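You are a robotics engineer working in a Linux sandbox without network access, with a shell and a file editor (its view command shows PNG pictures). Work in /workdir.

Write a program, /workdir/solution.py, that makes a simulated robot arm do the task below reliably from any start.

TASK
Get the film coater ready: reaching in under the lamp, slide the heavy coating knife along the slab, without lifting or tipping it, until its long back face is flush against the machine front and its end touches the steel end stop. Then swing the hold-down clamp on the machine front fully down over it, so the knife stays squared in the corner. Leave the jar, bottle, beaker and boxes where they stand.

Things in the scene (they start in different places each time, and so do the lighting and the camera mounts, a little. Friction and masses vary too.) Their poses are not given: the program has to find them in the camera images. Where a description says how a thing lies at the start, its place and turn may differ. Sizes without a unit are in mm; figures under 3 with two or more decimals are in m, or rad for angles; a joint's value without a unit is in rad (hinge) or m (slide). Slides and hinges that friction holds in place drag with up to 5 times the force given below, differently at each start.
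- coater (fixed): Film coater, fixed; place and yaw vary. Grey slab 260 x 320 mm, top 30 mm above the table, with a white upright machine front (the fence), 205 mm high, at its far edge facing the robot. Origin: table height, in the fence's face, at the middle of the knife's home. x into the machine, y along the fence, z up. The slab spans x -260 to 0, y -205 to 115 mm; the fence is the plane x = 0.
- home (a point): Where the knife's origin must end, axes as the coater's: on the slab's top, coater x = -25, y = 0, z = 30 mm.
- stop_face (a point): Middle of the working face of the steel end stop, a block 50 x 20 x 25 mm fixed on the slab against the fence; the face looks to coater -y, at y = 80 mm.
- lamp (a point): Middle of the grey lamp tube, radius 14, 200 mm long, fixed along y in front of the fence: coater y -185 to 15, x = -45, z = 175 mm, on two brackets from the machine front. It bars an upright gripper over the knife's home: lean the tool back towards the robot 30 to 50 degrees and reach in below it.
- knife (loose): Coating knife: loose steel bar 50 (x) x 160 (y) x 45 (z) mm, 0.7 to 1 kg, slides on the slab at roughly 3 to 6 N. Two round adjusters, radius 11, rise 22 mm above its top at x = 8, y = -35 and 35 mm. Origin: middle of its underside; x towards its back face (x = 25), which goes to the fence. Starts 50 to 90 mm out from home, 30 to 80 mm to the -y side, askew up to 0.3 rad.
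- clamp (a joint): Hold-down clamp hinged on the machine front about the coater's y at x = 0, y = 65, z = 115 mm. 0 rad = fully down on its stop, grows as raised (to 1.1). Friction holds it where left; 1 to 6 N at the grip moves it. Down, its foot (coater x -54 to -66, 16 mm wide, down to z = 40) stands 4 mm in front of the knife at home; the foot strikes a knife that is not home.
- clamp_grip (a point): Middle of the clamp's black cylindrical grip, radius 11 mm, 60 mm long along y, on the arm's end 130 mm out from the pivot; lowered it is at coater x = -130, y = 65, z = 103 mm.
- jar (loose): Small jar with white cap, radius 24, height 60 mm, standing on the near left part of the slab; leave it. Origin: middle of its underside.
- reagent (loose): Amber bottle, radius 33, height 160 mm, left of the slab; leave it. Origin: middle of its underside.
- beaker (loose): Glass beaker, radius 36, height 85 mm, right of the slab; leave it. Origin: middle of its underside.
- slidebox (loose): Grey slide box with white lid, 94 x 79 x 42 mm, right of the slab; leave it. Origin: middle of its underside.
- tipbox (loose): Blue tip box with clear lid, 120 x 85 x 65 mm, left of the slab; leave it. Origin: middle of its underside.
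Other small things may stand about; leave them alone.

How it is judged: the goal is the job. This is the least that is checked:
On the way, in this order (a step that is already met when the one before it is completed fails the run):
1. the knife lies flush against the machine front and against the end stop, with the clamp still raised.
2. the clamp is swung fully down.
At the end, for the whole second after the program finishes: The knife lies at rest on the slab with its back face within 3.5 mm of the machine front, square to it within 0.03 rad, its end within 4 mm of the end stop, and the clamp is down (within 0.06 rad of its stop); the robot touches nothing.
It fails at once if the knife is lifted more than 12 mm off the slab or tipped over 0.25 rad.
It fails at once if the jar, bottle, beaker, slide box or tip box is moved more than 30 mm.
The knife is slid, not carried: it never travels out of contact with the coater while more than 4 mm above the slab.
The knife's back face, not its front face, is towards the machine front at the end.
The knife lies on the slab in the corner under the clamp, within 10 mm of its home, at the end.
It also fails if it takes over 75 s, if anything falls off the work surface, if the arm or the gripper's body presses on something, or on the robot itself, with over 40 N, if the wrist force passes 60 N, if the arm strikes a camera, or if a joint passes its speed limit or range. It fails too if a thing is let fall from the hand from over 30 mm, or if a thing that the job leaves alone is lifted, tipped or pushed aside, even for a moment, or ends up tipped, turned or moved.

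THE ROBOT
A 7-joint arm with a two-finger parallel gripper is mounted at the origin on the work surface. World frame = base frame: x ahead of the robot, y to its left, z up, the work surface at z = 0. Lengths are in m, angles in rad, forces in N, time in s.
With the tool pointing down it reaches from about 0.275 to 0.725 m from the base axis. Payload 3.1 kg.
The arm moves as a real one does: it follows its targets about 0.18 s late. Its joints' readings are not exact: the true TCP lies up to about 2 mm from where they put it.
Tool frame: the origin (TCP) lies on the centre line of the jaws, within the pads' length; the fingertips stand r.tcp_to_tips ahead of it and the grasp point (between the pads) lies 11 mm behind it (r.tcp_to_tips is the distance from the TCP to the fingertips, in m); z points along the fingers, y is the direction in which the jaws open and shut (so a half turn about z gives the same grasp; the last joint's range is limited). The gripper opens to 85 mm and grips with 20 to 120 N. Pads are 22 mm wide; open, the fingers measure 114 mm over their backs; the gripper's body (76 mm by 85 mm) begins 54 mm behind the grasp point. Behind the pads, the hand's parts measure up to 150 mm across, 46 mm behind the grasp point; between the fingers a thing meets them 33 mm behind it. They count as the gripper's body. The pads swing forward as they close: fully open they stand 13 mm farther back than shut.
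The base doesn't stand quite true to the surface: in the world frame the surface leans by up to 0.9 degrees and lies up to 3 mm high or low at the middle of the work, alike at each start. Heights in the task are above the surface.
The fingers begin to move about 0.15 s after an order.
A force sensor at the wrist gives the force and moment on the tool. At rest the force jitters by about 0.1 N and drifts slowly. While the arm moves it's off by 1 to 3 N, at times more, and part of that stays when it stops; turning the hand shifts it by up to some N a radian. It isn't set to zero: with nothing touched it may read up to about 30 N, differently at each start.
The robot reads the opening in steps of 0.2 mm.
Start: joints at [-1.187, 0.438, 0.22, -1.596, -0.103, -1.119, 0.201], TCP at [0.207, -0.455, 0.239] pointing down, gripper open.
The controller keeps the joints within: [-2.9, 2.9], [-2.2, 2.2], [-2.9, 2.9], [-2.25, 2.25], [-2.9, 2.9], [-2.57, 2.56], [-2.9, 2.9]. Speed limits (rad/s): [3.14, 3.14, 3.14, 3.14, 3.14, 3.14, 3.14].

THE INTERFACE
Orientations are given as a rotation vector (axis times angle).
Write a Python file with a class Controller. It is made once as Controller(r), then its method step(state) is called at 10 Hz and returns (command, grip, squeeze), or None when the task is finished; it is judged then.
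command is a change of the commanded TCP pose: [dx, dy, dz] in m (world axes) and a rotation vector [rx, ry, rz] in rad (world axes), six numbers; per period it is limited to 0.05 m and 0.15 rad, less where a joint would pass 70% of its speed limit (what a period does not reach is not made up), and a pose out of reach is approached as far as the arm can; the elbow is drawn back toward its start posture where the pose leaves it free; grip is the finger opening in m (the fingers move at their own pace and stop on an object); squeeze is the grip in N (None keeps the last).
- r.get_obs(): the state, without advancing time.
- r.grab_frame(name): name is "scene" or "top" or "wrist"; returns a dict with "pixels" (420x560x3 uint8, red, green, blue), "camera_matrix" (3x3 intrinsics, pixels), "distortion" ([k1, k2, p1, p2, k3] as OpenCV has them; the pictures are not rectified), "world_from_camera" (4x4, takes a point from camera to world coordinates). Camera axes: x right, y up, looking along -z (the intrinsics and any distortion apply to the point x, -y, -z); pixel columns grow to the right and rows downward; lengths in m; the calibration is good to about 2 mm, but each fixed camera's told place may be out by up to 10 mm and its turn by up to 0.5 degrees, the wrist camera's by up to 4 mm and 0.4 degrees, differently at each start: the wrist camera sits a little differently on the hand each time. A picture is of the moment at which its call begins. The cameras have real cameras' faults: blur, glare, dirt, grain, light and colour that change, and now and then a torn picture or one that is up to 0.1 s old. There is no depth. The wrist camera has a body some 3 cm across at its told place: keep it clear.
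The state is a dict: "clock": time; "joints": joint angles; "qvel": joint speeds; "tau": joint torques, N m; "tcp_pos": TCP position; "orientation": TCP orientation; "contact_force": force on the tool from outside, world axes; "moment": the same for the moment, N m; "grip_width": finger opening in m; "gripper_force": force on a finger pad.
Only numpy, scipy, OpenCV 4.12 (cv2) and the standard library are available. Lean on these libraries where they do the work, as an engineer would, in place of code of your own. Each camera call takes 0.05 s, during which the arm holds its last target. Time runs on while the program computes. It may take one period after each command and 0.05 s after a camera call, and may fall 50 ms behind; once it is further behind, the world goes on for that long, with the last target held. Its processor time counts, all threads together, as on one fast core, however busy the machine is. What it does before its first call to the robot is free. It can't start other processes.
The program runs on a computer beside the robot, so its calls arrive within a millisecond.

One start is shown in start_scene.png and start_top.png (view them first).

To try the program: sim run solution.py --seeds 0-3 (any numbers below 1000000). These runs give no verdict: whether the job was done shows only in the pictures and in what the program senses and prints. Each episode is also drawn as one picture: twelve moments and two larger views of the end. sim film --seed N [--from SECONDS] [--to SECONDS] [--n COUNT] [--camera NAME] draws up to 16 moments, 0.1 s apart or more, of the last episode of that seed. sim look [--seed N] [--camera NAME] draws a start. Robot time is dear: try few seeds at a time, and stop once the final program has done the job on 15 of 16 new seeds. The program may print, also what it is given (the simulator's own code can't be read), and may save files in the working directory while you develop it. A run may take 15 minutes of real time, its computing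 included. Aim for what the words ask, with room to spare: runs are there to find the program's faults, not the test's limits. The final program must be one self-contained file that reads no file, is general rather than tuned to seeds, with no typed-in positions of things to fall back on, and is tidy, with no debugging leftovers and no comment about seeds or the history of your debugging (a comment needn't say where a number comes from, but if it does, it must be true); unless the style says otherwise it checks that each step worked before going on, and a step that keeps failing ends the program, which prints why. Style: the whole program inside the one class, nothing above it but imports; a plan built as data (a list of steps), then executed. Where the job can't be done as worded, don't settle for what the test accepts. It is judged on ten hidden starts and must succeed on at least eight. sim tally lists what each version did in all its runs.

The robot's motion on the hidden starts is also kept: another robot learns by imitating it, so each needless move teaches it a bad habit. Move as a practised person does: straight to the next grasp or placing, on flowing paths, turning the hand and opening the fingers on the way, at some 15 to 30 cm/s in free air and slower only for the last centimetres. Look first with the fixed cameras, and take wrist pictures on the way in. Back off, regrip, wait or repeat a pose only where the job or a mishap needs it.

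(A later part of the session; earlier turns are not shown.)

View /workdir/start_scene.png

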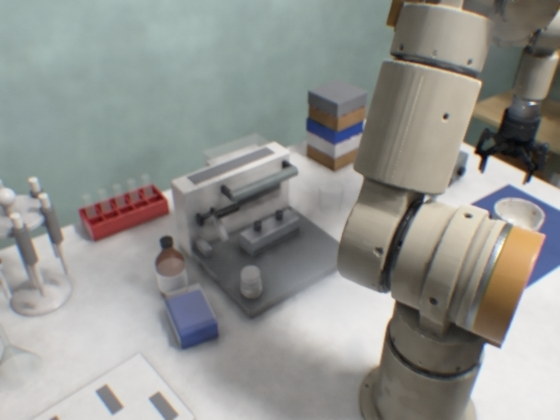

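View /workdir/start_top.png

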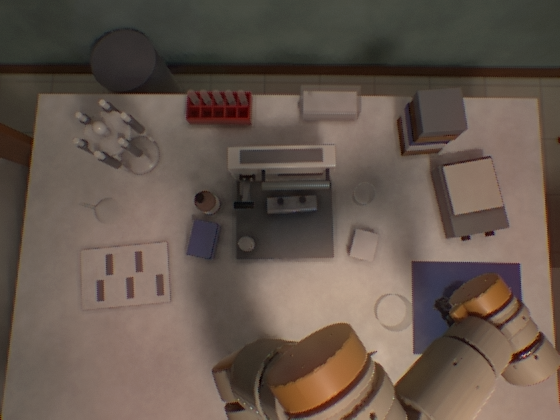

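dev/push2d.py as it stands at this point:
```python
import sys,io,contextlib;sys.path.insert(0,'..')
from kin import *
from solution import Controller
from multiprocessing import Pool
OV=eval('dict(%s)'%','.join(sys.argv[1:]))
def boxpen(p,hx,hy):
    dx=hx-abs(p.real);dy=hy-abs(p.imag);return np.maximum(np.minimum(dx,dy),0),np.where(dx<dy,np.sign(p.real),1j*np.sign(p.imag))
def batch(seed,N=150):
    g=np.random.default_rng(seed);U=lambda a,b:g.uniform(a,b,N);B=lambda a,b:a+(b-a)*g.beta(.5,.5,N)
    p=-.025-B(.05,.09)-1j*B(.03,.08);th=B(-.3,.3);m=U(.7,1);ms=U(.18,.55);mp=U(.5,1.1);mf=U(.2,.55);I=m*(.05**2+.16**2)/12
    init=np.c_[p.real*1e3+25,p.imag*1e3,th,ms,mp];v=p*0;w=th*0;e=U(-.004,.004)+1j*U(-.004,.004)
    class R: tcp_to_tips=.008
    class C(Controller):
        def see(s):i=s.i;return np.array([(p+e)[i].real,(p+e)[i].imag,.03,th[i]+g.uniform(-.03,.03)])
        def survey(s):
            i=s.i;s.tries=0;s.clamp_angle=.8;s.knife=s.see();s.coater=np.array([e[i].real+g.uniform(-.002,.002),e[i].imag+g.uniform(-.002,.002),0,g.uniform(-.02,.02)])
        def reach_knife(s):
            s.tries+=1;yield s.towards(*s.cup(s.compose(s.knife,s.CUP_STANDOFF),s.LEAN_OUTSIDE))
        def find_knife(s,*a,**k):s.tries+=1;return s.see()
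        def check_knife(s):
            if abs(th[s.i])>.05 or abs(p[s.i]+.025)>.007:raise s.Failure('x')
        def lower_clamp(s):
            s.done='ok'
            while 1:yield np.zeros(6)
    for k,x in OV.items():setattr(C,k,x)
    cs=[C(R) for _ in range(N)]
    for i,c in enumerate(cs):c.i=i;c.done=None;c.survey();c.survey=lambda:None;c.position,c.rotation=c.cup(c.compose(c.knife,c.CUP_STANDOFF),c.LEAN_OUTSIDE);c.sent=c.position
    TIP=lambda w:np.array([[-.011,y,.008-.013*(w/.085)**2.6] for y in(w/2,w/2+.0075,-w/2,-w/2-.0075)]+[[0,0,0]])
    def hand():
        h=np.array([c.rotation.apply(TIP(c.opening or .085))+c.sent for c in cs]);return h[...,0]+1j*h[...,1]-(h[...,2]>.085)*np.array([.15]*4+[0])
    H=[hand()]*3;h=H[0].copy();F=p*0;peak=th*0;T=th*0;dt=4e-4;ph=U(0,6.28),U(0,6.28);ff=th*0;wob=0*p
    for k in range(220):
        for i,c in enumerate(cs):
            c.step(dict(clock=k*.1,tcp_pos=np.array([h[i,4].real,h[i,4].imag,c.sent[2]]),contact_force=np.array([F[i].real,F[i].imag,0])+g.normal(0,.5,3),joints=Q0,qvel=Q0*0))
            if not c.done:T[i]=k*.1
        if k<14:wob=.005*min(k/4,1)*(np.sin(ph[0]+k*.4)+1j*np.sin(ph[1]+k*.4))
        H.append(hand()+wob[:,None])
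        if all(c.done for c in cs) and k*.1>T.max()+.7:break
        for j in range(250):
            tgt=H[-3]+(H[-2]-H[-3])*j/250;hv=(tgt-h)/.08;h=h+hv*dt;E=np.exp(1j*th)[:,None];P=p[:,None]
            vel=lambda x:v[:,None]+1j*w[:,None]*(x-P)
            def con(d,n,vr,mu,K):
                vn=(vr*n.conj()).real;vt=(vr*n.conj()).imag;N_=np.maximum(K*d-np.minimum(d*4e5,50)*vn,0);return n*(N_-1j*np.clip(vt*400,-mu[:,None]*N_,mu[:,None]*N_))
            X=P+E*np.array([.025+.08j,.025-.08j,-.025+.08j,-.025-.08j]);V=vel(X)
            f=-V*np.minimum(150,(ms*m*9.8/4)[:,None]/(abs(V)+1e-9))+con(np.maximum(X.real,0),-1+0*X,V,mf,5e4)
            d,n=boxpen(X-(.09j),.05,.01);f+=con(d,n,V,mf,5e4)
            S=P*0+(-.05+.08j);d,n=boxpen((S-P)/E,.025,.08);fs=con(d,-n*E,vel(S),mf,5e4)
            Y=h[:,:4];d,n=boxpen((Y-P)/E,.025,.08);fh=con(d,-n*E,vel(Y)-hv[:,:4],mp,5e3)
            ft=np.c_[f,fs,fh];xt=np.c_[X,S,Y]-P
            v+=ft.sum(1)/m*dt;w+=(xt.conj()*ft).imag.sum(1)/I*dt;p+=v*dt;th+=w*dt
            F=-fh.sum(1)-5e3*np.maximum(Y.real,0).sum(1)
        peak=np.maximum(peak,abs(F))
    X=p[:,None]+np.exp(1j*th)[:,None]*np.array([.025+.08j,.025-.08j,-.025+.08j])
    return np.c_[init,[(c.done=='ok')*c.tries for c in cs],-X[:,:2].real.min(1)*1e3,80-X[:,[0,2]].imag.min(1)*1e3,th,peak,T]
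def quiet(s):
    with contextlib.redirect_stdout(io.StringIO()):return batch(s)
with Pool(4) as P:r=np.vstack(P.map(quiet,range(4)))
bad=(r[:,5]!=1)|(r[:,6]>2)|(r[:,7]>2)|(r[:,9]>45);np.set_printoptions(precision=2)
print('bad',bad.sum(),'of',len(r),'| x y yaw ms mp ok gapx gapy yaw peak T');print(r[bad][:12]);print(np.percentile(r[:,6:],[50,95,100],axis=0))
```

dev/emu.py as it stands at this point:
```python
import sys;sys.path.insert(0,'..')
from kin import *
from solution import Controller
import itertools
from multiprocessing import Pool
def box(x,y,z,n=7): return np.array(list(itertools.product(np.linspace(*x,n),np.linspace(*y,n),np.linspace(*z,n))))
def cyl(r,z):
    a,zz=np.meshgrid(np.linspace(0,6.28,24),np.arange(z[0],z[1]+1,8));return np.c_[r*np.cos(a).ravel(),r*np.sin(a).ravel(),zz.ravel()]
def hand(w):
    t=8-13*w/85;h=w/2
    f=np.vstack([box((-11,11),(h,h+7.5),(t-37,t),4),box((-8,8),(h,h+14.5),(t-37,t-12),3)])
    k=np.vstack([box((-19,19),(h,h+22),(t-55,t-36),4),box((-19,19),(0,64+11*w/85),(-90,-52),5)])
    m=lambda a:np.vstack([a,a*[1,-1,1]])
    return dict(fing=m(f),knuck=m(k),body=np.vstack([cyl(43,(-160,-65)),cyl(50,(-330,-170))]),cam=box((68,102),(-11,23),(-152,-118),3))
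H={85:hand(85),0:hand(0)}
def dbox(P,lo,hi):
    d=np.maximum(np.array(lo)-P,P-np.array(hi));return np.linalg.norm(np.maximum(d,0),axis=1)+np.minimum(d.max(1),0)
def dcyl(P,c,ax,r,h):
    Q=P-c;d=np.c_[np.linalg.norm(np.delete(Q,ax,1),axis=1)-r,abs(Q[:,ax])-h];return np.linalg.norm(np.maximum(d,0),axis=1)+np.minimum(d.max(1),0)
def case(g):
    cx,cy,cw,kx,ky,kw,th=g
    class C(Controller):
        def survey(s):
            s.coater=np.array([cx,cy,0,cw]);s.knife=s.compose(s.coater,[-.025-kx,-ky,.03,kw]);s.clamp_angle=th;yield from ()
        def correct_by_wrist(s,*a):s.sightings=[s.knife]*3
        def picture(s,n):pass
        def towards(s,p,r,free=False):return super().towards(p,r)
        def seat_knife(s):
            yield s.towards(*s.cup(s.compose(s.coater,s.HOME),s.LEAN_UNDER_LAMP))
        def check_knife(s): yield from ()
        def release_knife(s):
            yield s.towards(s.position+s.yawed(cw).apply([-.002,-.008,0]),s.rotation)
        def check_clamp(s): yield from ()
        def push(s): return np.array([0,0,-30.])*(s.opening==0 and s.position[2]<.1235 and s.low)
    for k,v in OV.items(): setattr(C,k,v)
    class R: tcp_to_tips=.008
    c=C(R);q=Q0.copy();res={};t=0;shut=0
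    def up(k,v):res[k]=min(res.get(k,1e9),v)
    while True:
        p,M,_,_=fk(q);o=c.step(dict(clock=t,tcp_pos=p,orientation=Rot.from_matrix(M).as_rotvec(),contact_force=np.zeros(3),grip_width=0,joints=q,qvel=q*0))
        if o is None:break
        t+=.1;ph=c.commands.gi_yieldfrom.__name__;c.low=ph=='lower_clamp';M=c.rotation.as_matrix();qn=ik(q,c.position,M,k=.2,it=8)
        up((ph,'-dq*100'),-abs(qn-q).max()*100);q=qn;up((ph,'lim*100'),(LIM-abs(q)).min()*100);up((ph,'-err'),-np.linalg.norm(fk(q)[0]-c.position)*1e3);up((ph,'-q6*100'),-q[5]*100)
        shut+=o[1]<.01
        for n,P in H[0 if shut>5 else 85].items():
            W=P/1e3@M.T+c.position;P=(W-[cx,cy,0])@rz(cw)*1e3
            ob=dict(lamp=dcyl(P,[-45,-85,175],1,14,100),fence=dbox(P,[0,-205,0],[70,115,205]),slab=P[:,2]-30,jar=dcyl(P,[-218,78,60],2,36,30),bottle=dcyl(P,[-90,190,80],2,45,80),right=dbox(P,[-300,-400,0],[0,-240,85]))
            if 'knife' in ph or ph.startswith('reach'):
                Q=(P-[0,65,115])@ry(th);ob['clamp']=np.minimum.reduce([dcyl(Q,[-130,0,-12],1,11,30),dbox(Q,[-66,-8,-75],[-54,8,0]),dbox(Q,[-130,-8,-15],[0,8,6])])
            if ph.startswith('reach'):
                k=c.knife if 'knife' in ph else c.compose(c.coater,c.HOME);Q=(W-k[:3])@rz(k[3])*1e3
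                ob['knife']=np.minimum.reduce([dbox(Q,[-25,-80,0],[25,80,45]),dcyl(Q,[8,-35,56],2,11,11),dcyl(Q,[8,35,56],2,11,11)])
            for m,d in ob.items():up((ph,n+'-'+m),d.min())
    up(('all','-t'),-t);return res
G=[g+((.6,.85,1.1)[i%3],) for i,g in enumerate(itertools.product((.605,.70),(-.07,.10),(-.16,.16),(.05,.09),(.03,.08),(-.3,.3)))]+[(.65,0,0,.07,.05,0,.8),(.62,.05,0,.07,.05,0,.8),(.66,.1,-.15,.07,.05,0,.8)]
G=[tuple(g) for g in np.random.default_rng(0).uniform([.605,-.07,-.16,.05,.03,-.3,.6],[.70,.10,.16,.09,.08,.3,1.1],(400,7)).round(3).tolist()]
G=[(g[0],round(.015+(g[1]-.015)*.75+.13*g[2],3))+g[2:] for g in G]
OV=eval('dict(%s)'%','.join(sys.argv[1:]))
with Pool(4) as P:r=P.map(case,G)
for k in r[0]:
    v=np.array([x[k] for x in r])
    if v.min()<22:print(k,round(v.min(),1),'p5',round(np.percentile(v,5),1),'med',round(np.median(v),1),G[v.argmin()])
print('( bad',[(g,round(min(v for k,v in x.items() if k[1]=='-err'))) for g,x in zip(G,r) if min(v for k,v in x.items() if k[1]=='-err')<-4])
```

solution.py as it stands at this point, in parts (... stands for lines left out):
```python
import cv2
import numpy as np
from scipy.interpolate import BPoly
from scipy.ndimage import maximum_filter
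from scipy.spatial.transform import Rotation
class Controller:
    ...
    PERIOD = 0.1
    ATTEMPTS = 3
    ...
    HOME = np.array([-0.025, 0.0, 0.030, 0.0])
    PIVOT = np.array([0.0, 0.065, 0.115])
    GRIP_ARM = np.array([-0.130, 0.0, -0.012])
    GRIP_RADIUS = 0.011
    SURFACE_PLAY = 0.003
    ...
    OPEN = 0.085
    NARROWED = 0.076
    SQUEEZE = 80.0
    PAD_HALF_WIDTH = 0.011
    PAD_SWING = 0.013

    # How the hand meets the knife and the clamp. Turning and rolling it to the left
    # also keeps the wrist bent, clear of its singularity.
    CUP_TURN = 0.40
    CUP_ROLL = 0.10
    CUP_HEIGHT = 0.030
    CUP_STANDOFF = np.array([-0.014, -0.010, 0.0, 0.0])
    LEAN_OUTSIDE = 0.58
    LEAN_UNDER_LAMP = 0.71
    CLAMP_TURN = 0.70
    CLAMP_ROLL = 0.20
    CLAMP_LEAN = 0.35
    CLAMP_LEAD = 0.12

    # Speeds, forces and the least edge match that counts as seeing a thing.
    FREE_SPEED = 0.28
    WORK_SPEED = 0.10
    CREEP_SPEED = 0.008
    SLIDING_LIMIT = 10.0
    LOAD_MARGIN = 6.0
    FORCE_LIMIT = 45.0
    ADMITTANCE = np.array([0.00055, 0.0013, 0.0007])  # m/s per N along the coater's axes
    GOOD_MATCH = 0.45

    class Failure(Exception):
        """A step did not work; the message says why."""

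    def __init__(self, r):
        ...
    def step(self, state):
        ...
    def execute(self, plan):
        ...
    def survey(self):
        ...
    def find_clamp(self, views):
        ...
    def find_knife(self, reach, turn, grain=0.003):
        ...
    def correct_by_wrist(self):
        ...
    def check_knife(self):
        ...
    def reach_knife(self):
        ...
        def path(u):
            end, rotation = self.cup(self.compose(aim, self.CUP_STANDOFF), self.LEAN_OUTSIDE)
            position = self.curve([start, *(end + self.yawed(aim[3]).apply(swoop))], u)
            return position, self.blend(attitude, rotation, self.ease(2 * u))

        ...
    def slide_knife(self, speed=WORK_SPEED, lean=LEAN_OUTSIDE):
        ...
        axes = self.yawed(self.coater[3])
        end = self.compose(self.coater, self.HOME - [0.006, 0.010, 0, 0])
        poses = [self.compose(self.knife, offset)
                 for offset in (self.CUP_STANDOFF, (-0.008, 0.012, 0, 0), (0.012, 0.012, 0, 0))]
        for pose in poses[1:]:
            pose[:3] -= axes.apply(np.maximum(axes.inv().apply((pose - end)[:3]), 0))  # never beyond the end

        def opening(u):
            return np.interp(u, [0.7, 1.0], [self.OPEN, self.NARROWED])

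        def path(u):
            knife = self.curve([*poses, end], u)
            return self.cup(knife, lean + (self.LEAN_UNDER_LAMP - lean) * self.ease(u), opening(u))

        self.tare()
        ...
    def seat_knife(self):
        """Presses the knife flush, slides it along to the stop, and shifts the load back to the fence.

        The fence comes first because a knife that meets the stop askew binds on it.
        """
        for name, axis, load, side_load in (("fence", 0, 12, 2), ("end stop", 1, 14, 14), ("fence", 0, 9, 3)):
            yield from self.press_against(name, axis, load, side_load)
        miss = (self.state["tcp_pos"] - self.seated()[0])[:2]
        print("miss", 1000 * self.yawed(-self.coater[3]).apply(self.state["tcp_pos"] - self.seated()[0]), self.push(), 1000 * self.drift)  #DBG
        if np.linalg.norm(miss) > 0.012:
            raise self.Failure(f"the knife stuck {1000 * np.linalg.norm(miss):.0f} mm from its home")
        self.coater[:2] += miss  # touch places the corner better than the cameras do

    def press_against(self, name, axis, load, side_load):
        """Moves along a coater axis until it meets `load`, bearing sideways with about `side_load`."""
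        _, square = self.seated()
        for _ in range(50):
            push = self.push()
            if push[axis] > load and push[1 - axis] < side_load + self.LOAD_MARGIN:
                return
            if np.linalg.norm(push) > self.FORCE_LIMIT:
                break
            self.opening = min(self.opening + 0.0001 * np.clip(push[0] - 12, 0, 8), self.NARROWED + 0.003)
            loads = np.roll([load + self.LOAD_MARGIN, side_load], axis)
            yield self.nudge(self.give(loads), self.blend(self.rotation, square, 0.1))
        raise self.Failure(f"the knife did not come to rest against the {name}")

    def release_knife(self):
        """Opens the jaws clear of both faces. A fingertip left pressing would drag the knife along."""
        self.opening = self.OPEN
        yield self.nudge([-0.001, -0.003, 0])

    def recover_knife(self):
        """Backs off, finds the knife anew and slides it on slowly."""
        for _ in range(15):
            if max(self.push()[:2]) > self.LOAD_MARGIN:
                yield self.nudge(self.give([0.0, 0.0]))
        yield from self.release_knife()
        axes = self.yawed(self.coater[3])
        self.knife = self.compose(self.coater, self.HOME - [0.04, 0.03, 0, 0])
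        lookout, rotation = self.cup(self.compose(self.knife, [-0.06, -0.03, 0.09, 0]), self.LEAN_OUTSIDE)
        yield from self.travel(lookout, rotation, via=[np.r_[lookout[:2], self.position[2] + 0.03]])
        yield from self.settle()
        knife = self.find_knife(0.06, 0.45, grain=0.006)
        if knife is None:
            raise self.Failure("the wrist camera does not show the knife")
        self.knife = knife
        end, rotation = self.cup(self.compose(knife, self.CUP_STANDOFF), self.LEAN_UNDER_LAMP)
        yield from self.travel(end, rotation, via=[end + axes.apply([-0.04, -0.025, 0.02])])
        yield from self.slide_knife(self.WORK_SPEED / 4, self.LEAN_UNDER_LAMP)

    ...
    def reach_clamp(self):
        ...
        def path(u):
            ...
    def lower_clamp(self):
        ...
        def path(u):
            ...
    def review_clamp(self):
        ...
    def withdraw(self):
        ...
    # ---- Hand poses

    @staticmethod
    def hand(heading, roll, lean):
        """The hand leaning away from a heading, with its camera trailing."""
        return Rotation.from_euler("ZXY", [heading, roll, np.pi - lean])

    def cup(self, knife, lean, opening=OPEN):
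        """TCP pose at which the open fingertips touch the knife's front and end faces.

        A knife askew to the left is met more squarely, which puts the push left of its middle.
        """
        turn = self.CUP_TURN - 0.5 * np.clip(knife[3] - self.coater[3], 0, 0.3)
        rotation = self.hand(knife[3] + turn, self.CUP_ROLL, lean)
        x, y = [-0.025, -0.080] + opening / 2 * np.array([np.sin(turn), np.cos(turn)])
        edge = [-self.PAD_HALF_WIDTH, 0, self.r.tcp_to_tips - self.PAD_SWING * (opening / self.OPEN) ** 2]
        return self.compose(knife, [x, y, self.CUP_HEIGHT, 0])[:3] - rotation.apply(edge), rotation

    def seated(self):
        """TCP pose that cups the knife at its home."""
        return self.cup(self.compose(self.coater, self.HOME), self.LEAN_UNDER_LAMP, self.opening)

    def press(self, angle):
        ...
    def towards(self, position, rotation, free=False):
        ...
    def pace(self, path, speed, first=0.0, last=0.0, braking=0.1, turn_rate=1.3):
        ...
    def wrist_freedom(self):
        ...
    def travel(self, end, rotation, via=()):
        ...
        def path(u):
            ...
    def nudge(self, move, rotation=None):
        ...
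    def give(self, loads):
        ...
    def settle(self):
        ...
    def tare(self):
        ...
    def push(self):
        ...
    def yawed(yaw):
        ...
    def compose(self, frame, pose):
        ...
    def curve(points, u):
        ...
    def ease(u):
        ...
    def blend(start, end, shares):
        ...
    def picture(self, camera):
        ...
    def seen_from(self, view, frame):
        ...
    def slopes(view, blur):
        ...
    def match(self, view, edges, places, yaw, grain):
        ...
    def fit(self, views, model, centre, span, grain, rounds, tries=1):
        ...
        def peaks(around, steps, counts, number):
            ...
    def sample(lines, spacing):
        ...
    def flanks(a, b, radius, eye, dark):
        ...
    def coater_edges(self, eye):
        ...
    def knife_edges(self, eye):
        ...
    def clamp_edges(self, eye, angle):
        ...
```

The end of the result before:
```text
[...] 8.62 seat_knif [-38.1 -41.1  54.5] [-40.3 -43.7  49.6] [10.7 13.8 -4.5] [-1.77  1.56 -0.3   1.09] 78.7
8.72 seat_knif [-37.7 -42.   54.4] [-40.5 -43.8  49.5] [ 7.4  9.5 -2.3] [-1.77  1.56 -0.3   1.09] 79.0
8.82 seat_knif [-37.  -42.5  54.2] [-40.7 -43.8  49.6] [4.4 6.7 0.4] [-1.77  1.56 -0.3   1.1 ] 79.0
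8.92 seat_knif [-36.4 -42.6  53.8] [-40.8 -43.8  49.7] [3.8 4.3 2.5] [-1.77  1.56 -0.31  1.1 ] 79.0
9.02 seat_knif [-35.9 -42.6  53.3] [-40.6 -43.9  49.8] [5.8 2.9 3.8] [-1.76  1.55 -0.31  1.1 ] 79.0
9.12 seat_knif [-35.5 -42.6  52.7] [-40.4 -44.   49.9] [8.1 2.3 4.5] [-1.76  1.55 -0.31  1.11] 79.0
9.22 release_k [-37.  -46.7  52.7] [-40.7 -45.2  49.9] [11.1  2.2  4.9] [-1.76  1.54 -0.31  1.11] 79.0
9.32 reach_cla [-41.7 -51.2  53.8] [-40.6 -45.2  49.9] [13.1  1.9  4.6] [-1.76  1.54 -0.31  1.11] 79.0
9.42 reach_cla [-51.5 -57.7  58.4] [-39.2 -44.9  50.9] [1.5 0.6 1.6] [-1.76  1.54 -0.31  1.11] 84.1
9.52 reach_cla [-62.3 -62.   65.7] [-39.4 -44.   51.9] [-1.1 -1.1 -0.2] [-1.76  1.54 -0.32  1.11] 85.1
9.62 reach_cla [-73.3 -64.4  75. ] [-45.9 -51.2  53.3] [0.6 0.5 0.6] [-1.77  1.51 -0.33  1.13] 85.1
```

```bash
cd /workdir && python - <<'E'
s=open('solution.py').read()
s=s.replace('''        for name, axis, load, side_load in (("fence", 0, 12, 2), ("end stop", 1, 14, 14), ("fence", 0, 9, 3)):
            yield from self.press_against(name, axis, load, side_load)
''','''        for stage in self.SEATING:
            yield from self.press_against(*stage)
''')
s=s.replace('''    LOAD_MARGIN = 6.0
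''','''    LOAD_MARGIN = 6.0
    SEATING = (("fence", 0, 12.0, 2.0), ("end stop", 1, 10.0, 14.0), ("fence", 0, 8.0, 3.0))
''')
a=s.index('    def press_against');b=s.index('    def release_knife')
s=s[:a]+'''    def press_against(self, name, axis, load, side_load):
        """Moves along a coater axis, bearing sideways with `side_load`, until it meets `load`.

        The friction that the side load causes is not counted. The arm is stiff towards the
        fence, so the jaws yield a little to take the peak off that load.
        """
        _, square = self.seated()
        for _ in range(50):
            push = self.push()
            side = max(push[1 - axis], 0)
            if push[axis] > load + side / 2 and side < side_load + self.LOAD_MARGIN:
                return
            if np.linalg.norm(push) > self.FORCE_LIMIT:
                break
            self.opening = min(self.opening + np.interp(push[0], [12, 20], [0, 0.0008]), self.NARROWED + 0.003)
            loads = np.roll([load + side_load / 2 + self.LOAD_MARGIN, side_load], axis)
            yield self.nudge(self.give(loads), self.blend(self.rotation, square, 0.1))
        raise self.Failure(f"the knife did not come to rest against the {name}")

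'''+s[b:]
s=s.replace('[0.00055, 0.0013, 0.0007]','[0.00055, 0.0012, 0.0007]')
open('solution.py','w').write(s)
E
cd dev; export OMP_NUM_THREADS=1; python push2d.py; python push2d.py NARROWED=.077;  python push2d.py NARROWED=.077 'SEATING=(("f",0,13,2),("s",1,10,14),("f",0,8,3))'
```

```text
bad 7 of 600 | x y yaw ms mp ok gapx gapy yaw peak T
[[-80.23 -44.26   0.29   0.54   1.09   2.     0.     0.4    0.    28.65  11.8 ]
 [-78.18 -57.65   0.29   0.54   0.91   2.     0.     0.49   0.    31.35  12.4 ]
 [-89.77 -31.6    0.28   0.43   0.95   2.     0.     0.45   0.    30.65  12.4 ]
 [-51.08 -64.22   0.23   0.39   0.9    1.     2.46   2.07   0.02  31.05   4.4 ]
 [-78.86 -63.41   0.29   0.49   0.97   1.     6.47   2.85   0.04  31.22   4.3 ]
 [-81.3  -34.49   0.14   0.51   0.6    2.     0.     0.36   0.    29.63  12.5 ]
 [-58.36 -54.36   0.3    0.52   0.8    1.     7.98   3.12   0.05  26.74   3.8 ]]
[[ 0.    0.48  0.   30.45  5.6 ]
 [ 0.    0.71  0.   33.63  6.5 ]
 [ 7.98  3.12  0.05 36.77 12.5 ]]
bad 6 of 600 | x y yaw ms mp ok gapx gapy yaw peak T
[[-80.23 -44.26   0.29   0.54   1.09   2.     0.     0.46   0.    28.71  11.8 ]
 [-78.18 -57.65   0.29   0.54   0.91   2.     0.     0.44   0.    31.27  12.4 ]
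 [-89.77 -31.6    0.28   0.43   0.95   2.     0.     0.52   0.    30.55  12.3 ]
 [-51.08 -64.22   0.23   0.39   0.9    1.     2.32   2.05   0.01  31.05   4.4 ]
 [-81.3  -34.49   0.14   0.51   0.6    2.     0.     0.44   0.    29.55  12.5 ]
 [-58.36 -54.36   0.3    0.52   0.8    1.     7.75   3.08   0.05  26.94   3.8 ]]
[[ 0.    0.56  0.   30.5   5.7 ]
 [ 0.    0.86  0.   33.4   6.5 ]
 [ 7.75  3.08  0.05 36.74 12.5 ]]
bad 2 of 600 | x y yaw ms mp ok gapx gapy yaw peak T
[[-80.23 -44.26   0.29   0.54   1.09   2.     0.     0.37   0.    28.22  11.7 ]
 [-58.36 -54.36   0.3    0.52   0.8    1.     7.75   3.08   0.05  26.94   3.8 ]]
[[ 0.    0.57  0.   30.37  5.6 ]
 [ 0.    0.97  0.   33.71  6.4 ]
 [ 7.75  3.08  0.05 36.62 11.7 ]]
```

```bash
cd /workdir/dev && python - <<'E'
s=open('push2d.py').read()
s=s.replace("wob=0*p\n","wob=0*p;o=0*p;ov=0*p;arr=th*0+9\n")
s=s.replace("Y=h[:,:4];d,n=boxpen((Y-P)/E,.025,.08);fh=con(d,-n*E,vel(Y)-hv[:,:4],mp,5e3)","Y=h[:,:4]+o[:,None];d,n=boxpen((Y-P)/E,.025,.08);fh=con(d,-n*E,vel(Y)-hv[:,:4]-ov[:,None],mp,3e4)")
s=s.replace("        peak=np.maximum","            ov+=(F-5e3*o.real-2.3e3j*o.imag-200*ov)/3*dt;o+=ov*dt\n        arr=np.where((arr==9)&(X.real.max(1)>-3e-4),th,arr)\n        peak=np.maximum")
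s=s.replace("h[i,4].real,h[i,4].imag","(h[i,4]+o[i]).real,(h[i,4]+o[i]).imag").replace("th,peak,T]","th,peak,T,arr]").replace("[50,95,100]","[0,5,50,95,100]").replace("mp=U(.5,1.1)","mp=U(.6,1.2)")
open('push2d.py','w').write(s)
s=open('../solution.py').read()
s=s.replace('''        def opening(u):
            return np.interp(u, [0.7, 1.0], [self.OPEN, self.NARROWED])
''','''        turn = self.cup_turn()

        def opening(u):
            return np.interp(u, [0.7, 1.0], [self.OPEN, self.NARROWED])
''')
s=s.replace('''            knife = self.curve([*poses, end], u)
            return self.cup(knife, lean + (self.LEAN_UNDER_LAMP - lean) * self.ease(u), opening(u))
''','''            attitude = self.curve([(turn, lean), (self.SEATED_TURN, self.LEAN_UNDER_LAMP)], self.ease(u))
            return self.cup(self.curve([*poses, end], u), *attitude, opening(u))
''')
a=s.index('    def cup(self');b=s.index('        rotation = self.hand(knife[3] + turn')
s=s[:a]+'''    def cup_turn(self):
        """A knife askew to the left is met more squarely, which puts the push left of its middle."""
        return self.CUP_TURN - 0.5 * np.clip(self.knife[3] - self.coater[3], 0, 0.3)

    def cup(self, knife, turn, lean, opening=OPEN):
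        """TCP pose at which the open fingertips touch the knife's front and end faces."""
'''+s[b:]
s=s.replace('self.CUP_STANDOFF), self.LEAN','self.CUP_STANDOFF), self.cup_turn(), self.LEAN').replace('self.HOME), self.LEAN_UNDER_LAMP','self.HOME), self.SEATED_TURN, self.LEAN_UNDER_LAMP')
s=s.replace('    CUP_ROLL =','    SEATED_TURN = 0.40\n    YF = (12, 20)\n    YM = 0.003\n    CUP_ROLL =').replace('push[0], [12, 20]','push[0], self.YF').replace('self.NARROWED + 0.003','self.NARROWED + self.YM')
open('../solution.py','w').write(s)
E
sed -i 's/s.CUP_STANDOFF),s.LEAN/s.CUP_STANDOFF),s.cup_turn(),s.LEAN/; s/c.CUP_STANDOFF),c.LEAN/c.CUP_STANDOFF),c.cup_turn(),c.LEAN/' push2d.py; sed -i 's/s.towards(\*s.cup(s.compose(s.coater,s.HOME),s.LEAN_UNDER_LAMP))/s.towards(*s.seated())/' emu.py
export OMP_NUM_THREADS=1; for o in SEATED_TURN=.4 SEATED_TURN=.3 SEATED_TURN=.25 "SEATED_TURN=.3 YF=(6,16)"; do echo $o; python push2d.py $o; done
```

```text
SEATED_TURN=.4
SEATED_TURN=.3
SEATED_TURN=.25
SEATED_TURN=.3 YF=(6,16)
multiprocessing.pool.RemoteTraceback: 
"""
Traceback (most recent call last):
  File "/workdir/dev/push2d.py", line 58, in quiet
    with contextlib.redirect_stdout(io.StringIO()):return batch(s)
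                                                          ~~~~~^^^
  File "/workdir/dev/push2d.py", line 34, in batch
    c.step(dict(clock=k*.1,tcp_pos=np.array([(h[i,4]+o[i]).real,(h[i,4]+o[i]).imag,c.sent[2]]),contact_force=np.array([F[i].real,F[i].imag,0])+g.normal(0,.5,3),joints=Q0,qvel=Q0*0))
    ~~~~~~^^^^^^^^^^^^^^^^^^^^^^^^^^^^^^^^^^^^^^^^^^^^^^^^^^^^^^^^^^^^^^^^^^^^^^^^^^^^^^^^^^^^^^^^^^^^^^^^^^^^^^^^^^^^^^^^^^^^^^^^^^^^^^^^^^^^^^^^^^^^^^^^^^^^^^^^^^^^^^^^^^^^^^^^^^^
  File "/workdir/dev/../solution.py", line 96, in step
    command = next(self.commands, None)
  File "/workdir/dev/../solution.py", line 105, in execute
    yield from action() or ()
  File "/workdir/dev/../solution.py", line 281, in recover_knife
    lookout, rotation = self.cup(self.compose(self.knife, [-0.06, -0.03, 0.09, 0]), self.LEAN_OUTSIDE)
                        ~~~~~~~~^^^^^^^^^^^^^^^^^^^^^^^^^^^^^^^^^^^^^^^^^^^^^^^^^^^^^^^^^^^^^^^^^^^^^^
TypeError: Controller.cup() missing 1 required positional argument: 'lean'
"""

The above exception was the direct cause of the following exception:

Traceback (most recent call last):
  File "/workdir/dev/push2d.py", line 59, in <module>
    with Pool(4) as P:r=np.vstack(P.map(quiet,range(4)))
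                                  ~~~~~^^^^^^^^^^^^^^^^
TypeError: Controller.cup() missing 1 required positional argument: 'lean'
multiprocessing.pool.RemoteTraceback: 
"""
Traceback (most recent call last):
  File "/workdir/dev/push2d.py", line 58, in quiet
    with contextlib.redirect_stdout(io.StringIO()):return batch(s)
                                                          ~~~~~^^^
  File "/workdir/dev/push2d.py", line 34, in batch
    c.step(dict(clock=k*.1,tcp_pos=np.array([(h[i,4]+o[i]).real,(h[i,4]+o[i]).imag,c.sent[2]]),contact_force=np.array([F[i].real,F[i].imag,0])+g.normal(0,.5,3),joints=Q0,qvel=Q0*0))
    ~~~~~~^^^^^^^^^^^^^^^^^^^^^^^^^^^^^^^^^^^^^^^^^^^^^^^^^^^^^^^^^^^^^^^^^^^^^^^^^^^^^^^^^^^^^^^^^^^^^^^^^^^^^^^^^^^^^^^^^^^^^^^^^^^^^^^^^^^^^^^^^^^^^^^^^^^^^^^^^^^^^^^^^^^^^^^^^^^
  File "/workdir/dev/../solution.py", line 96, in step
    command = next(self.commands, None)
  File "/workdir/dev/../solution.py", line 105, in execute
    yield from action() or ()
  File "/workdir/dev/../solution.py", line 281, in recover_knife
    lookout, rotation = self.cup(self.compose(self.knife, [-0.06, -0.03, 0.09, 0]), self.LEAN_OUTSIDE)
                        ~~~~~~~~^^^^^^^^^^^^^^^^^^^^^^^^^^^^^^^^^^^^^^^^^^^^^^^^^^^^^^^^^^^^^^^^^^^^^^
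TypeError: Controller.cup() missing 1 required positional argument: 'lean'
"""

The above exception was the direct cause of the following exception:

Traceback (most recent call last):
  File "/workdir/dev/push2d.py", line 59, in <module>
    with Pool(4) as P:r=np.vstack(P.map(quiet,range(4)))
                                  ~~~~~^^^^^^^^^^^^^^^^
TypeError: Controller.cup() missing 1 required positional argument: 'lean'
multiprocessing.pool.RemoteTraceback: 
"""
Traceback (most recent call last):
  File "/workdir/dev/push2d.py", line 58, in quiet
    with contextlib.redirect_stdout(io.StringIO()):return batch(s)
                                                          ~~~~~^^^
  File "/workdir/dev/push2d.py", line 34, in batch
    c.step(dict(clock=k*.1,tcp_pos=np.array([(h[i,4]+o[i]).real,(h[i,4]+o[i]).imag,c.sent[2]]),contact_force=np.array([F[i].real,F[i].imag,0])+g.normal(0,.5,3),joints=Q0,qvel=Q0*0))
    ~~~~~~^^^^^^^^^^^^^^^^^^^^^^^^^^^^^^^^^^^^^^^^^^^^^^^^^^^^^^^^^^^^^^^^^^^^^^^^^^^^^^^^^^^^^^^^^^^^^^^^^^^^^^^^^^^^^^^^^^^^^^^^^^^^^^^^^^^^^^^^^^^^^^^^^^^^^^^^^^^^^^^^^^^^^^^^^^^
  File "/workdir/dev/../solution.py", line 96, in step
    command = next(self.commands, None)
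  File "/workdir/dev/../solution.py", line 105, in execute
    yield from action() or ()
  File "/workdir/dev/../solution.py", line 281, in recover_knife
    lookout, rotation = self.cup(self.compose(self.knife, [-0.06, -0.03, 0.09, 0]), self.LEAN_OUTSIDE)
                        ~~~~~~~~^^^^^^^^^^^^^^^^^^^^^^^^^^^^^^^^^^^^^^^^^^^^^^^^^^^^^^^^^^^^^^^^^^^^^^
TypeError: Controller.cup() missing 1 required positional argument: 'lean'
"""

The above exception was the direct cause of the following exception:

Traceback (most recent call last):
  File "/workdir/dev/push2d.py", line 59, in <module>
    with Pool(4) as P:r=np.vstack(P.map(quiet,range(4)))
                                  ~~~~~^^^^^^^^^^^^^^^^
TypeError: Controller.cup() missing 1 required positional argument: 'lean'
multiprocessing.pool.RemoteTraceback: 
"""
Traceback (most recent call last):
  File "/workdir/dev/push2d.py", line 58, in quiet
    with contextlib.redirect_stdout(io.StringIO()):return batch(s)
                                                          ~~~~~^^^
  File "/workdir/dev/push2d.py", line 34, in batch
    c.step(dict(clock=k*.1,tcp_pos=np.array([(h[i,4]+o[i]).real,(h[i,4]+o[i]).imag,c.sent[2]]),contact_force=np.array([F[i].real,F[i].imag,0])+g.normal(0,.5,3),joints=Q0,qvel=Q0*0))
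    ~~~~~~^^^^^^^^^^^^^^^^^^^^^^^^^^^^^^^^^^^^^^^^^^^^^^^^^^^^^^^^^^^^^^^^^^^^^^^^^^^^^^^^^^^^^^^^^^^^^^^^^^^^^^^^^^^^^^^^^^^^^^^^^^^^^^^^^^^^^^^^^^^^^^^^^^^^^^^^^^^^^^^^^^^^^^^^^^^
  File "/workdir/dev/../solution.py", line 96, in step
    command = next(self.commands, None)
  File "/workdir/dev/../solution.py", line 105, in execute
    yield from action() or ()
  File "/workdir/dev/../solution.py", line 281, in recover_knife
    lookout, rotation = self.cup(self.compose(self.knife, [-0.06, -0.03, 0.09, 0]), self.LEAN_OUTSIDE)
                        ~~~~~~~~^^^^^^^^^^^^^^^^^^^^^^^^^^^^^^^^^^^^^^^^^^^^^^^^^^^^^^^^^^^^^^^^^^^^^^
TypeError: Controller.cup() missing 1 required positional argument: 'lean'
"""

The above exception was the direct cause of the following exception:

Traceback (most recent call last):
  File "/workdir/dev/push2d.py", line 59, in <module>
    with Pool(4) as P:r=np.vstack(P.map(quiet,range(4)))
                                  ~~~~~^^^^^^^^^^^^^^^^
TypeError: Controller.cup() missing 1 required positional argument: 'lean'
```

```bash
cd /workdir/dev && python - <<'E'
s=open('../solution.py').read()
s=s.replace('''        lookout, rotation = self.cup(self.compose(self.knife, [-0.06, -0.03, 0.09, 0]), self.LEAN_OUTSIDE)
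''','''        above = self.compose(self.knife, [-0.06, -0.03, 0.09, 0])
        lookout, rotation = self.cup(above, self.CUP_TURN, self.LEAN_OUTSIDE)
''')
open('../solution.py','w').write(s)
E
export OMP_NUM_THREADS=1; for o in SEATED_TURN=.4 SEATED_TURN=.3 SEATED_TURN=.25 "SEATED_TURN=.3 YF=(6,16)"; do echo $o; python push2d.py $o 2>&1 | tail -19; done; for o in SEATED_TURN=.4 SEATED_TURN=.28; do python emu.py $o 2>&1 | grep "^(" | cut -c1-400; done
```

```text
SEATED_TURN=.4
bad 24 of 600 | x y yaw ms mp ok gapx gapy yaw peak T
[[-89.94 -67.92   0.23   0.26   1.02   2.     0.01   0.    -0.    23.15  17.     0.51]
 [-80.23 -44.26   0.29   0.54   1.19   1.     6.76   2.11   0.04  21.2    4.3    0.25]
 [-86.61 -55.54   0.3    0.47   0.85   2.     0.     0.01   0.    20.09  15.7    0.48]
 [-83.34 -79.85  -0.19   0.5    0.92   2.     0.02   0.    -0.    24.94  15.3    0.07]
 [-86.92 -30.38   0.29   0.35   1.01   2.     0.     0.01   0.    21.53  11.2    0.29]
 [-71.37 -33.3    0.29   0.24   0.83   0.    69.15 -18.38   0.45  30.81  21.9    0.56]
 [-89.78 -77.65  -0.09   0.37   0.61   2.     0.01   0.    -0.    25.38  15.5    0.24]
 [-87.04 -34.92   0.13   0.43   1.18   0.   162.42 -40.65   0.95  23.87  21.9    0.64]
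 [-88.95 -77.88  -0.03   0.52   0.8    2.     0.     0.02   0.    21.79  15.8    0.16]
 [-76.49 -44.16   0.3    0.31   0.91   2.     0.     0.    -0.    22.33  15.     0.32]
 [-62.61 -65.29   0.12   0.36   0.75   2.     0.02   0.    -0.    25.33  14.5    0.38]
 [-85.91 -58.32  -0.3    0.29   1.18   2.     0.01   0.    -0.    22.84  15.2    0.11]]
[[ -0.   -40.65  -0.    17.69   3.8   -0.05]
 [  0.     0.    -0.    20.41   4.9    0.01]
 [  0.01   0.    -0.    23.33   6.     0.11]
 [  0.02   0.03   0.    25.54   7.1    0.28]
 [162.42   2.29   0.95  30.81  21.9    0.64]]
SEATED_TURN=.3
bad 20 of 600 | x y yaw ms mp ok gapx gapy yaw peak T
[[-89.94 -67.92   0.23   0.26   1.02   2.     0.01   0.    -0.    23.29  16.3    0.32]
 [-83.34 -79.85  -0.19   0.5    0.92   2.     0.01   0.    -0.    25.38  15.1   -0.01]
 [-57.84 -52.13   0.21   0.29   1.08   2.     0.     0.    -0.    21.83  14.4    0.13]
 [-71.37 -33.3    0.29   0.24   0.83   0.    63.85 -11.88   0.41  34.19  21.9    0.52]
 [-88.95 -77.88  -0.03   0.52   0.8    2.     0.     0.03   0.    21.11  15.5    0.05]
 [-82.73 -67.22  -0.29   0.44   1.17   2.     0.     0.    -0.    24.21  15.2    0.02]
 [-76.71 -68.23   0.28   0.37   0.75   2.     0.02   0.    -0.    23.95  15.7    0.25]
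 [-62.61 -65.29   0.12   0.36   0.75   2.     0.     0.01   0.    20.14  14.4    0.31]
 [-79.61 -78.44   0.01   0.32   0.64   2.     0.     0.01   0.    21.36  14.3    0.01]
 [-50.37 -31.76   0.3    0.54   0.7    2.     0.01   0.    -0.    25.68  14.5    0.41]
 [-58.09 -39.6    0.08   0.37   1.19   2.     0.     0.01   0.    21.26  14.2    0.24]
 [-52.99 -49.02   0.27   0.24   0.93   2.     0.01   0.    -0.    24.47  14.6    0.4 ]]
[[ -0.   -11.88  -0.    17.85   4.4   -0.14]
 [  0.     0.    -0.    20.59   4.9   -0.07]
 [  0.01   0.    -0.    23.42   6.     0.03]
 [  0.02   0.03   0.    25.66   7.     0.19]
 [ 63.85   0.1    0.41  34.19  21.9    0.52]]
SEATED_TURN=.25
bad 17 of 600 | x y yaw ms mp ok gapx gapy yaw peak T
[[-83.34 -79.85  -0.19   0.5    0.92   2.     0.     0.04   0.    23.32  15.    -0.08]
 [-71.37 -33.3    0.29   0.24   0.83   0.    61.08  -7.75   0.39  34.99  21.9    0.49]
 [-62.44 -33.15   0.29   0.23   0.94   2.     0.02   0.    -0.    23.54  14.7    0.42]
 [-88.95 -77.88  -0.03   0.52   0.8    2.     0.01   0.    -0.    24.89  15.5   -0.01]
 [-82.73 -67.22  -0.29   0.44   1.17   2.     0.     0.01   0.    23.48  15.2   -0.02]
 [-76.49 -44.16   0.3    0.31   0.91   2.     0.     0.01   0.    22.62  15.4    0.19]
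 [-88.08 -43.06   0.29   0.42   0.68   2.     0.01   0.    -0.    24.83  16.1    0.28]
 [-62.61 -65.29   0.12   0.36   0.75   2.     0.02   0.    -0.    25.58  15.1    0.26]
 [-79.61 -78.44   0.01   0.32   0.64   2.     0.     0.02   0.    22.53  14.6   -0.05]
 [-61.28 -30.02   0.28   0.47   0.83   2.     0.     0.01   0.    20.69  15.3    0.37]
 [-79.68 -51.54  -0.26   0.18   0.96   2.     0.     0.    -0.    22.64  14.    -0.1 ]
 [-78.61 -31.24   0.2    0.33   1.15   2.     0.01   0.    -0.    23.22  14.8    0.23]]
[[-0.   -7.75 -0.   18.31  4.3  -0.21]
 [ 0.    0.   -0.   20.55  5.   -0.12]
 [ 0.01  0.   -0.   23.47  6.   -0.01]
 [ 0.02  0.03  0.   25.63  7.    0.15]
 [61.08  0.07  0.39 34.99 21.9   0.49]]
SEATED_TURN=.3 YF=(6,16)
bad 20 of 600 | x y yaw ms mp ok gapx gapy yaw peak T
[[-89.94 -67.92   0.23   0.26   1.02   2.     0.01   0.    -0.    24.04  16.3    0.32]
 [-83.34 -79.85  -0.19   0.5    0.92   2.     0.01   0.    -0.    26.54  15.1   -0.01]
 [-57.84 -52.13   0.21   0.29   1.08   2.     0.     0.    -0.    22.13  14.4    0.13]
 [-71.37 -33.3    0.29   0.24   0.83   0.    63.85 -11.88   0.41  34.19  21.9    0.52]
 [-88.95 -77.88  -0.03   0.52   0.8    2.     0.01   0.    -0.    25.77  15.7    0.05]
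 [-82.73 -67.22  -0.29   0.44   1.17   2.     0.     0.    -0.    24.12  15.2    0.02]
 [-76.71 -68.23   0.28   0.37   0.75   2.     0.02   0.    -0.    25.52  15.7    0.25]
 [-62.61 -65.29   0.12   0.36   0.75   2.     0.02   0.    -0.    25.56  14.6    0.31]
 [-79.61 -78.44   0.01   0.32   0.64   2.     0.     0.02   0.    21.56  14.3    0.01]
 [-50.37 -31.76   0.3    0.54   0.7    2.     0.01   0.    -0.    26.69  14.6    0.41]
 [-58.09 -39.6    0.08   0.37   1.19   2.     0.02   0.    -0.    25.49  14.4    0.24]
 [-52.99 -49.02   0.27   0.24   0.93   2.     0.01   0.    -0.    26.04  14.7    0.4 ]]
[[ -0.   -11.88  -0.    18.71   4.5   -0.14]
 [  0.     0.    -0.    20.46   5.    -0.07]
 [  0.     0.    -0.    24.14   6.     0.03]
 [  0.02   0.05   0.    26.69   7.     0.19]
 [ 63.85   0.1    0.41  34.19  21.9    0.52]]
('reach_knife', '-dq*100') -30.1 p5 -18.7 med -13.3 (0.609, 0.059, -0.136, 0.051, 0.041, -0.218, 0.997)
('reach_knife', 'lim*100') 0.0 p5 4.7 med 28.3 (0.636, 0.059, -0.096, 0.07, 0.031, -0.202, 1.042)
('reach_knife', '-err') -10.6 p5 -0.0 med -0.0 (0.609, 0.059, -0.136, 0.051, 0.041, -0.218, 0.997)
('reach_knife', '-q6*100') 3.0 p5 17.1 med 31.0 (0.694, 0.056, -0.018, 0.067, 0.032, -0.169, 0.957)
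('reach_knife', 'fing-slab') 13.0 p5 13.0 med 13.0 (0.668, -0.035, 0.026, 0.079, 0.07, 0.053, 0.665)
('reach_knife', 'fing-right') 18.1 p5 26.1 med 46.4 (0.677, -0.015, 0.119, 0.07, 0.078, 0.234, 1.074)
('reach_knife', 'fing-knife') 9.8 p5 9.8 med 9.8 (0.677, 0.022, -0.056, 0.079, 0.054, 0.3, 0.988)
('reach_knife', 'knuck-right') 4.7 p5 11.4 med 32.8 (0.677, -0.015, 0.119, 0.07, 0.078, 0.234, 1.074)
('reach_knife', 'cam-right') 16.7 p5 25.8 med 56.6 (0.606, -0.001, -0.102, 0.089, 0.075, 0.276, 0.902)
('slide_knife', '-dq*100') -15.7 p5 -7.5 med -5.1 (0.666, 0.012, -0.136, 0.06, 0.059, -0.063, 1.096)
('slide_knife', 'lim*100') 9.6 p5 15.0 med 27.1 (0.616, 0.058, -0.153, 0.09, 0.045, -0.023, 0.873)
('slide_knife', '-err') -0.0 p5 -0.0 med -0.0 (0.645, 0.011, -0.121, 0.087, 0.064, 0.194, 1.048)
('slide_knife', '-q6*100') -23.2 p5 -6.2 med 22.0 (0.659, 0.034, -0.138, 0.063, 0.049, 0.24, 0.923)
('slide_knife', 'fing-slab') 11.2 p5 11.2 med 11.3 (0.673, 0.002, -0.004, 0.055, 0.066, -0.117, 0.982)
('slide_knife', 'knuck-right') 18.3 p5 25.0 med 47.7 (0.677, -0.015, 0.119, 0.07, 0.078, 0.234, 1.074)
('slide_knife', 'body-lamp') 20.4 p5 20.4 med 20.4 (0.617, 0.043, 0.047, 0.075, 0.049, 0.298, 1.09)
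('seat_knife', '-dq*100') -4.8 p5 -3.8 med -2.4 (0.671, 0.052, -0.137, 0.073, 0.057, 0.205, 0.838)
('seat_knife', 'lim*100') 16.0 p5 26.5 med 39.9 (0.659, 0.034, -0.138, 0.063, 0.049, 0.24, 0.923)
('seat_knife', '-err') -0.0 p5 -0.0 med -0.0 (0.62, 0.087, 0.071, 0.064, 0.076, 0.127, 0.767)
('seat_knife', '-q6*100') -22.9 p5 -1.1 med 27.4 (0.659, 0.034, -0.138, 0.063, 0.049, 0.24, 0.923)
('seat_knife', 'fing-fence') 17.3 p5 17.3 med 17.3 (0.63, -0.006, 0.087, 0.08, 0.072, -0.218, 0.974)
('seat_knife', 'fing-slab') 12.7 p5 12.7 med 12.7 (0.634, 0.03, 0.125, 0.087, 0.048, 0.043, 0.761)
('seat_knife', 'body-lamp') 15.5 p5 15.5 med 15.5 (0.617, 0.043, 0.047, 0.075, 0.049, 0.298, 1.09)
('release_knife', '-dq*100') -5.9 p5 -3.0 med -1.8 (0.62, 0.087, 0.071, 0.064, 0.076, 0.127, 0.767)
('release_knife', 'lim*100') 15.3 p5 27.2 med 40.3 (0.659, 0.034, -0.138, 0.063, 0.049, 0.24, 0.923)
('release_knife', '-err') -0.0 p5 -0.0 med -0.0 (0.624, -0.001, -0.082, 0.079, 0.039, 0.232, 1.048)
('release_knife', '-q6*100') -21.7 p5 -0.1 med 29.0 (0.659, 0.034, -0.138, 0.063, 0.049, 0.24, 0.923)
('release_knife', 'fing-fence') 19.3 p5 19.3 med 19.3 (0.63, -0.006, 0.087, 0.08, 0.072, -0.218, 0.974)
('release_knife', 'fing-slab') 12.7 p5 12.7 med 12.7 (0.634, 0.03, 0.125, 0.087, 0.048, 0.043, 0.761)
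('release_knife', 'body-lamp') 17.1 p5 17.1 med 17.1 (0.63, -0.006, 0.087, 0.08, 0.072, -0.218, 0.974)
('reach_clamp', '-dq*100') -33.0 p5 -26.6 med -14.7 (0.616, 0.058, -0.153, 0.09, 0.045, -0.023, 0.873)
('reach_clamp', 'lim*100') 11.5 p5 25.0 med 37.5 (0.659, 0.034, -0.138, 0.063, 0.049, 0.24, 0.923)
('reach_clamp', '-err') -0.0 p5 -0.0 med -0.0 (0.658, 0.033, -0.096, 0.085, 0.072, 0.047, 0.665)
('reach_clamp', '-q6*100') -21.7 p5 0.4 med 29.9 (0.671, 0.052, -0.137, 0.073, 0.057, 0.205, 0.838)
('reach_clamp', 'fing-slab') 13.9 p5 13.9 med 13.9 (0.66, 0.04, -0.116, 0.053, 0.053, -0.114, 0.602)
('reach_clamp', 'fing-clamp') 5.7 p5 5.8 med 7.0 (0.672, -0.005, 0.137, 0.063, 0.059, -0.238, 1.098)
('reach_clamp', 'fing-knife') 9.8 p5 9.8 med 9.9 (0.66, 0.04, -0.116, 0.053, 0.053, -0.114, 0.602)
('reach_clamp', 'knuck-lamp') 20.5 p5 21.2 med 26.9 (0.669, -0.028, -0.114, 0.058, 0.031, 0.113, 1.095)
('reach_clamp', 'body-lamp') 20.1 p5 20.1 med 20.2 (0.66, 0.04, -0.116, 0.053, 0.053, -0.114, 0.602)
('lower_clamp', '-dq*100') -4.5 p5 -4.0 med -3.4 (0.689, 0.01, -0.05, 0.09, 0.046, -0.19, 1.04)
('lower_clamp', 'lim*100') 21.7 p5 33.2 med 44.0 (0.671, 0.052, -0.137, 0.073, 0.057, 0.205, 0.838)
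('lower_clamp', '-err') -0.0 p5 -0.0 med -0.0 (0.646, -0.021, 0.149, 0.056, 0.074, 0.015, 0.758)
('lower_clamp', 'knuck-lamp') 16.0 p5 16.0 med 16.0 (0.66, 0.04, -0.116, 0.053, 0.053, -0.114, 0.602)
('withdraw', '-dq*100') -2.8 p5 -2.7 med -2.5 (0.605, -0.032, 0.057, 0.059, 0.063, -0.174, 0.798)
('withdraw', '-err') -0.0 p5 -0.0 med -0.0 (0.607, 0.011, -0.154, 0.065, 0.046, -0.252, 0.992)
('withdraw', 'knuck-lamp') 17.8 p5 17.8 med 17.8 (0.674, 0.038, 0.139, 0.083, 0.03, 0.214, 0.617)
('all', '-t') -11.7 p5 -11.0 med -10.0 (0.631, 0.059, 0.142, 0.055, 0.073, -0.264, 0.79)
( bad [((0.609, 0.059, -0.136, 0.051, 0.041, -0.218, 0.997), -11), ((0.607, 0.011, -0.154, 0.065, 0.046, -0.252, 0.992), -10), ((0.616, 0.058, -0.153, 0.09, 0.045, -0.023, 0.873), -4), ((0.639, 0.054, -0.115, 0.084, 0.05, -0.185, 1.092), -4)]
('reach_knife', '-dq*100') -30.1 p5 -18.7 med -13.3 (0.609, 0.059, -0.136, 0.051, 0.041, -0.218, 0.997)
('reach_knife', 'lim*100') 0.0 p5 4.7 med 28.3 (0.636, 0.059, -0.096, 0.07, 0.031, -0.202, 1.042)
('reach_knife', '-err') -10.6 p5 -0.0 med -0.0 (0.609, 0.059, -0.136, 0.051, 0.041, -0.218, 0.997)
('reach_knife', '-q6*100') 3.0 p5 17.1 med 31.0 (0.694, 0.056, -0.018, 0.067, 0.032, -0.169, 0.957)
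('reach_knife', 'fing-slab') 13.0 p5 13.0 med 13.0 (0.668, -0.035, 0.026, 0.079, 0.07, 0.053, 0.665)
('reach_knife', 'fing-right') 18.1 p5 26.1 med 46.4 (0.677, -0.015, 0.119, 0.07, 0.078, 0.234, 1.074)
('reach_knife', 'fing-knife') 9.8 p5 9.8 med 9.8 (0.677, 0.022, -0.056, 0.079, 0.054, 0.3, 0.988)
('reach_knife', 'knuck-right') 4.7 p5 11.4 med 32.8 (0.677, -0.015, 0.119, 0.07, 0.078, 0.234, 1.074)
('reach_knife', 'cam-right') 16.7 p5 25.8 med 56.6 (0.606, -0.001, -0.102, 0.089, 0.075, 0.276, 0.902)
('slide_knife', '-dq*100') -19.0 p5 -11.0 med -6.6 (0.643, 0.067, 0.016, 0.054, 0.074, -0.113, 0.686)
('slide_knife', 'lim*100') 0.7 p5 9.6 med 19.8 (0.638, 0.056, -0.01, 0.054, 0.032, 0.017, 0.724)
('slide_knife', '-err') -0.1 p5 -0.0 med -0.0 (0.638, 0.056, -0.01, 0.054, 0.032, 0.017, 0.724)
('slide_knife', '-q6*100') -41.1 p5 -28.4 med 12.5 (0.659, 0.034, -0.138, 0.063, 0.049, 0.24, 0.923)
('slide_knife', 'fing-slab') 11.2 p5 11.2 med 11.3 (0.665, -0.006, 0.037, 0.083, 0.036, 0.103, 0.659)
('slide_knife', 'knuck-right') 18.3 p5 25.2 med 48.0 (0.677, -0.015, 0.119, 0.07, 0.078, 0.234, 1.074)
('seat_knife', '-dq*100') -6.1 p5 -4.7 med -2.8 (0.609, -0.035, -0.006, 0.079, 0.076, 0.208, 1.085)
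('seat_knife', 'lim*100') 3.2 p5 13.5 med 32.6 (0.625, 0.063, 0.032, 0.056, 0.048, 0.215, 0.834)
('seat_knife', '-err') -0.0 p5 -0.0 med -0.0 (0.607, -0.026, 0.013, 0.074, 0.034, 0.082, 1.021)
('seat_knife', '-q6*100') -40.0 p5 -26.5 med 18.6 (0.659, 0.034, -0.138, 0.063, 0.049, 0.24, 0.923)
('seat_knife', 'fing-slab') 12.7 p5 12.7 med 12.7 (0.674, -0.011, 0.116, 0.072, 0.045, -0.046, 0.614)
('seat_knife', 'body-lamp') 21.7 p5 21.7 med 21.7 (0.69, -0.029, 0.063, 0.063, 0.039, 0.105, 0.781)
('release_knife', '-dq*100') -6.8 p5 -3.7 med -2.4 (0.609, -0.035, -0.006, 0.079, 0.076, 0.208, 1.085)
('release_knife', 'lim*100') 3.1 p5 12.8 med 33.0 (0.625, 0.063, 0.032, 0.056, 0.048, 0.215, 0.834)
('release_knife', '-err') -0.0 p5 -0.0 med -0.0 (0.637, -0.008, 0.015, 0.074, 0.061, -0.07, 0.883)
('release_knife', '-q6*100') -38.8 p5 -25.7 med 20.4 (0.659, 0.034, -0.138, 0.063, 0.049, 0.24, 0.923)
('release_knife', 'fing-slab') 12.7 p5 12.7 med 12.7 (0.674, -0.011, 0.116, 0.072, 0.045, -0.046, 0.614)
('reach_clamp', '-dq*100') -39.8 p5 -31.9 med -17.1 (0.616, 0.058, -0.153, 0.09, 0.045, -0.023, 0.873)
('reach_clamp', 'lim*100') 0.3 p5 9.6 med 30.9 (0.625, 0.063, 0.032, 0.056, 0.048, 0.215, 0.834)
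('reach_clamp', '-err') -0.0 p5 -0.0 med -0.0 (0.664, 0.001, -0.1, 0.085, 0.074, 0.03, 0.953)
('reach_clamp', '-q6*100') -38.5 p5 -25.5 med 21.4 (0.659, 0.034, -0.138, 0.063, 0.049, 0.24, 0.923)
('reach_clamp', 'fing-slab') 13.9 p5 13.9 med 13.9 (0.66, 0.04, -0.116, 0.053, 0.053, -0.114, 0.602)
('reach_clamp', 'fing-clamp') 5.7 p5 5.8 med 7.0 (0.672, -0.005, 0.137, 0.063, 0.059, -0.238, 1.098)
('reach_clamp', 'fing-knife') 9.4 p5 9.4 med 9.5 (0.66, 0.04, -0.116, 0.053, 0.053, -0.114, 0.602)
('lower_clamp', '-dq*100') -4.6 p5 -4.1 med -3.4 (0.689, 0.01, -0.05, 0.09, 0.046, -0.19, 1.04)
('lower_clamp', 'lim*100') 20.2 p5 30.2 med 44.4 (0.671, 0.052, -0.137, 0.073, 0.057, 0.205, 0.838)
('lower_clamp', '-err') -0.0 p5 -0.0 med -0.0 (0.646, -0.021, 0.149, 0.056, 0.074, 0.015, 0.758)
('lower_clamp', 'knuck-lamp') 16.0 p5 16.0 med 16.0 (0.66, 0.04, -0.116, 0.053, 0.053, -0.114, 0.602)
('withdraw', '-dq*100') -2.8 p5 -2.7 med -2.5 (0.609, 0.029, 0.16, 0.077, 0.06, -0.032, 0.999)
('withdraw', '-err') -0.0 p5 -0.0 med -0.0 (0.607, 0.011, -0.154, 0.065, 0.046, -0.252, 0.992)
('withdraw', 'knuck-lamp') 17.8 p5 17.8 med 17.8 (0.674, 0.038, 0.139, 0.083, 0.03, 0.214, 0.617)
('all', '-t') -11.4 p5 -11.0 med -10.3 (0.651, 0.012, -0.066, 0.068, 0.032, 0.186, 1.054)
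( bad [((0.609, 0.059, -0.136, 0.051, 0.041, -0.218, 0.997), -11), ((0.607, 0.011, -0.154, 0.065, 0.046, -0.252, 0.992), -10), ((0.616, 0.058, -0.153, 0.09, 0.045, -0.023, 0.873), -4), ((0.639, 0.054, -0.115, 0.084, 0.05, -0.185, 1.092), -4)]
```

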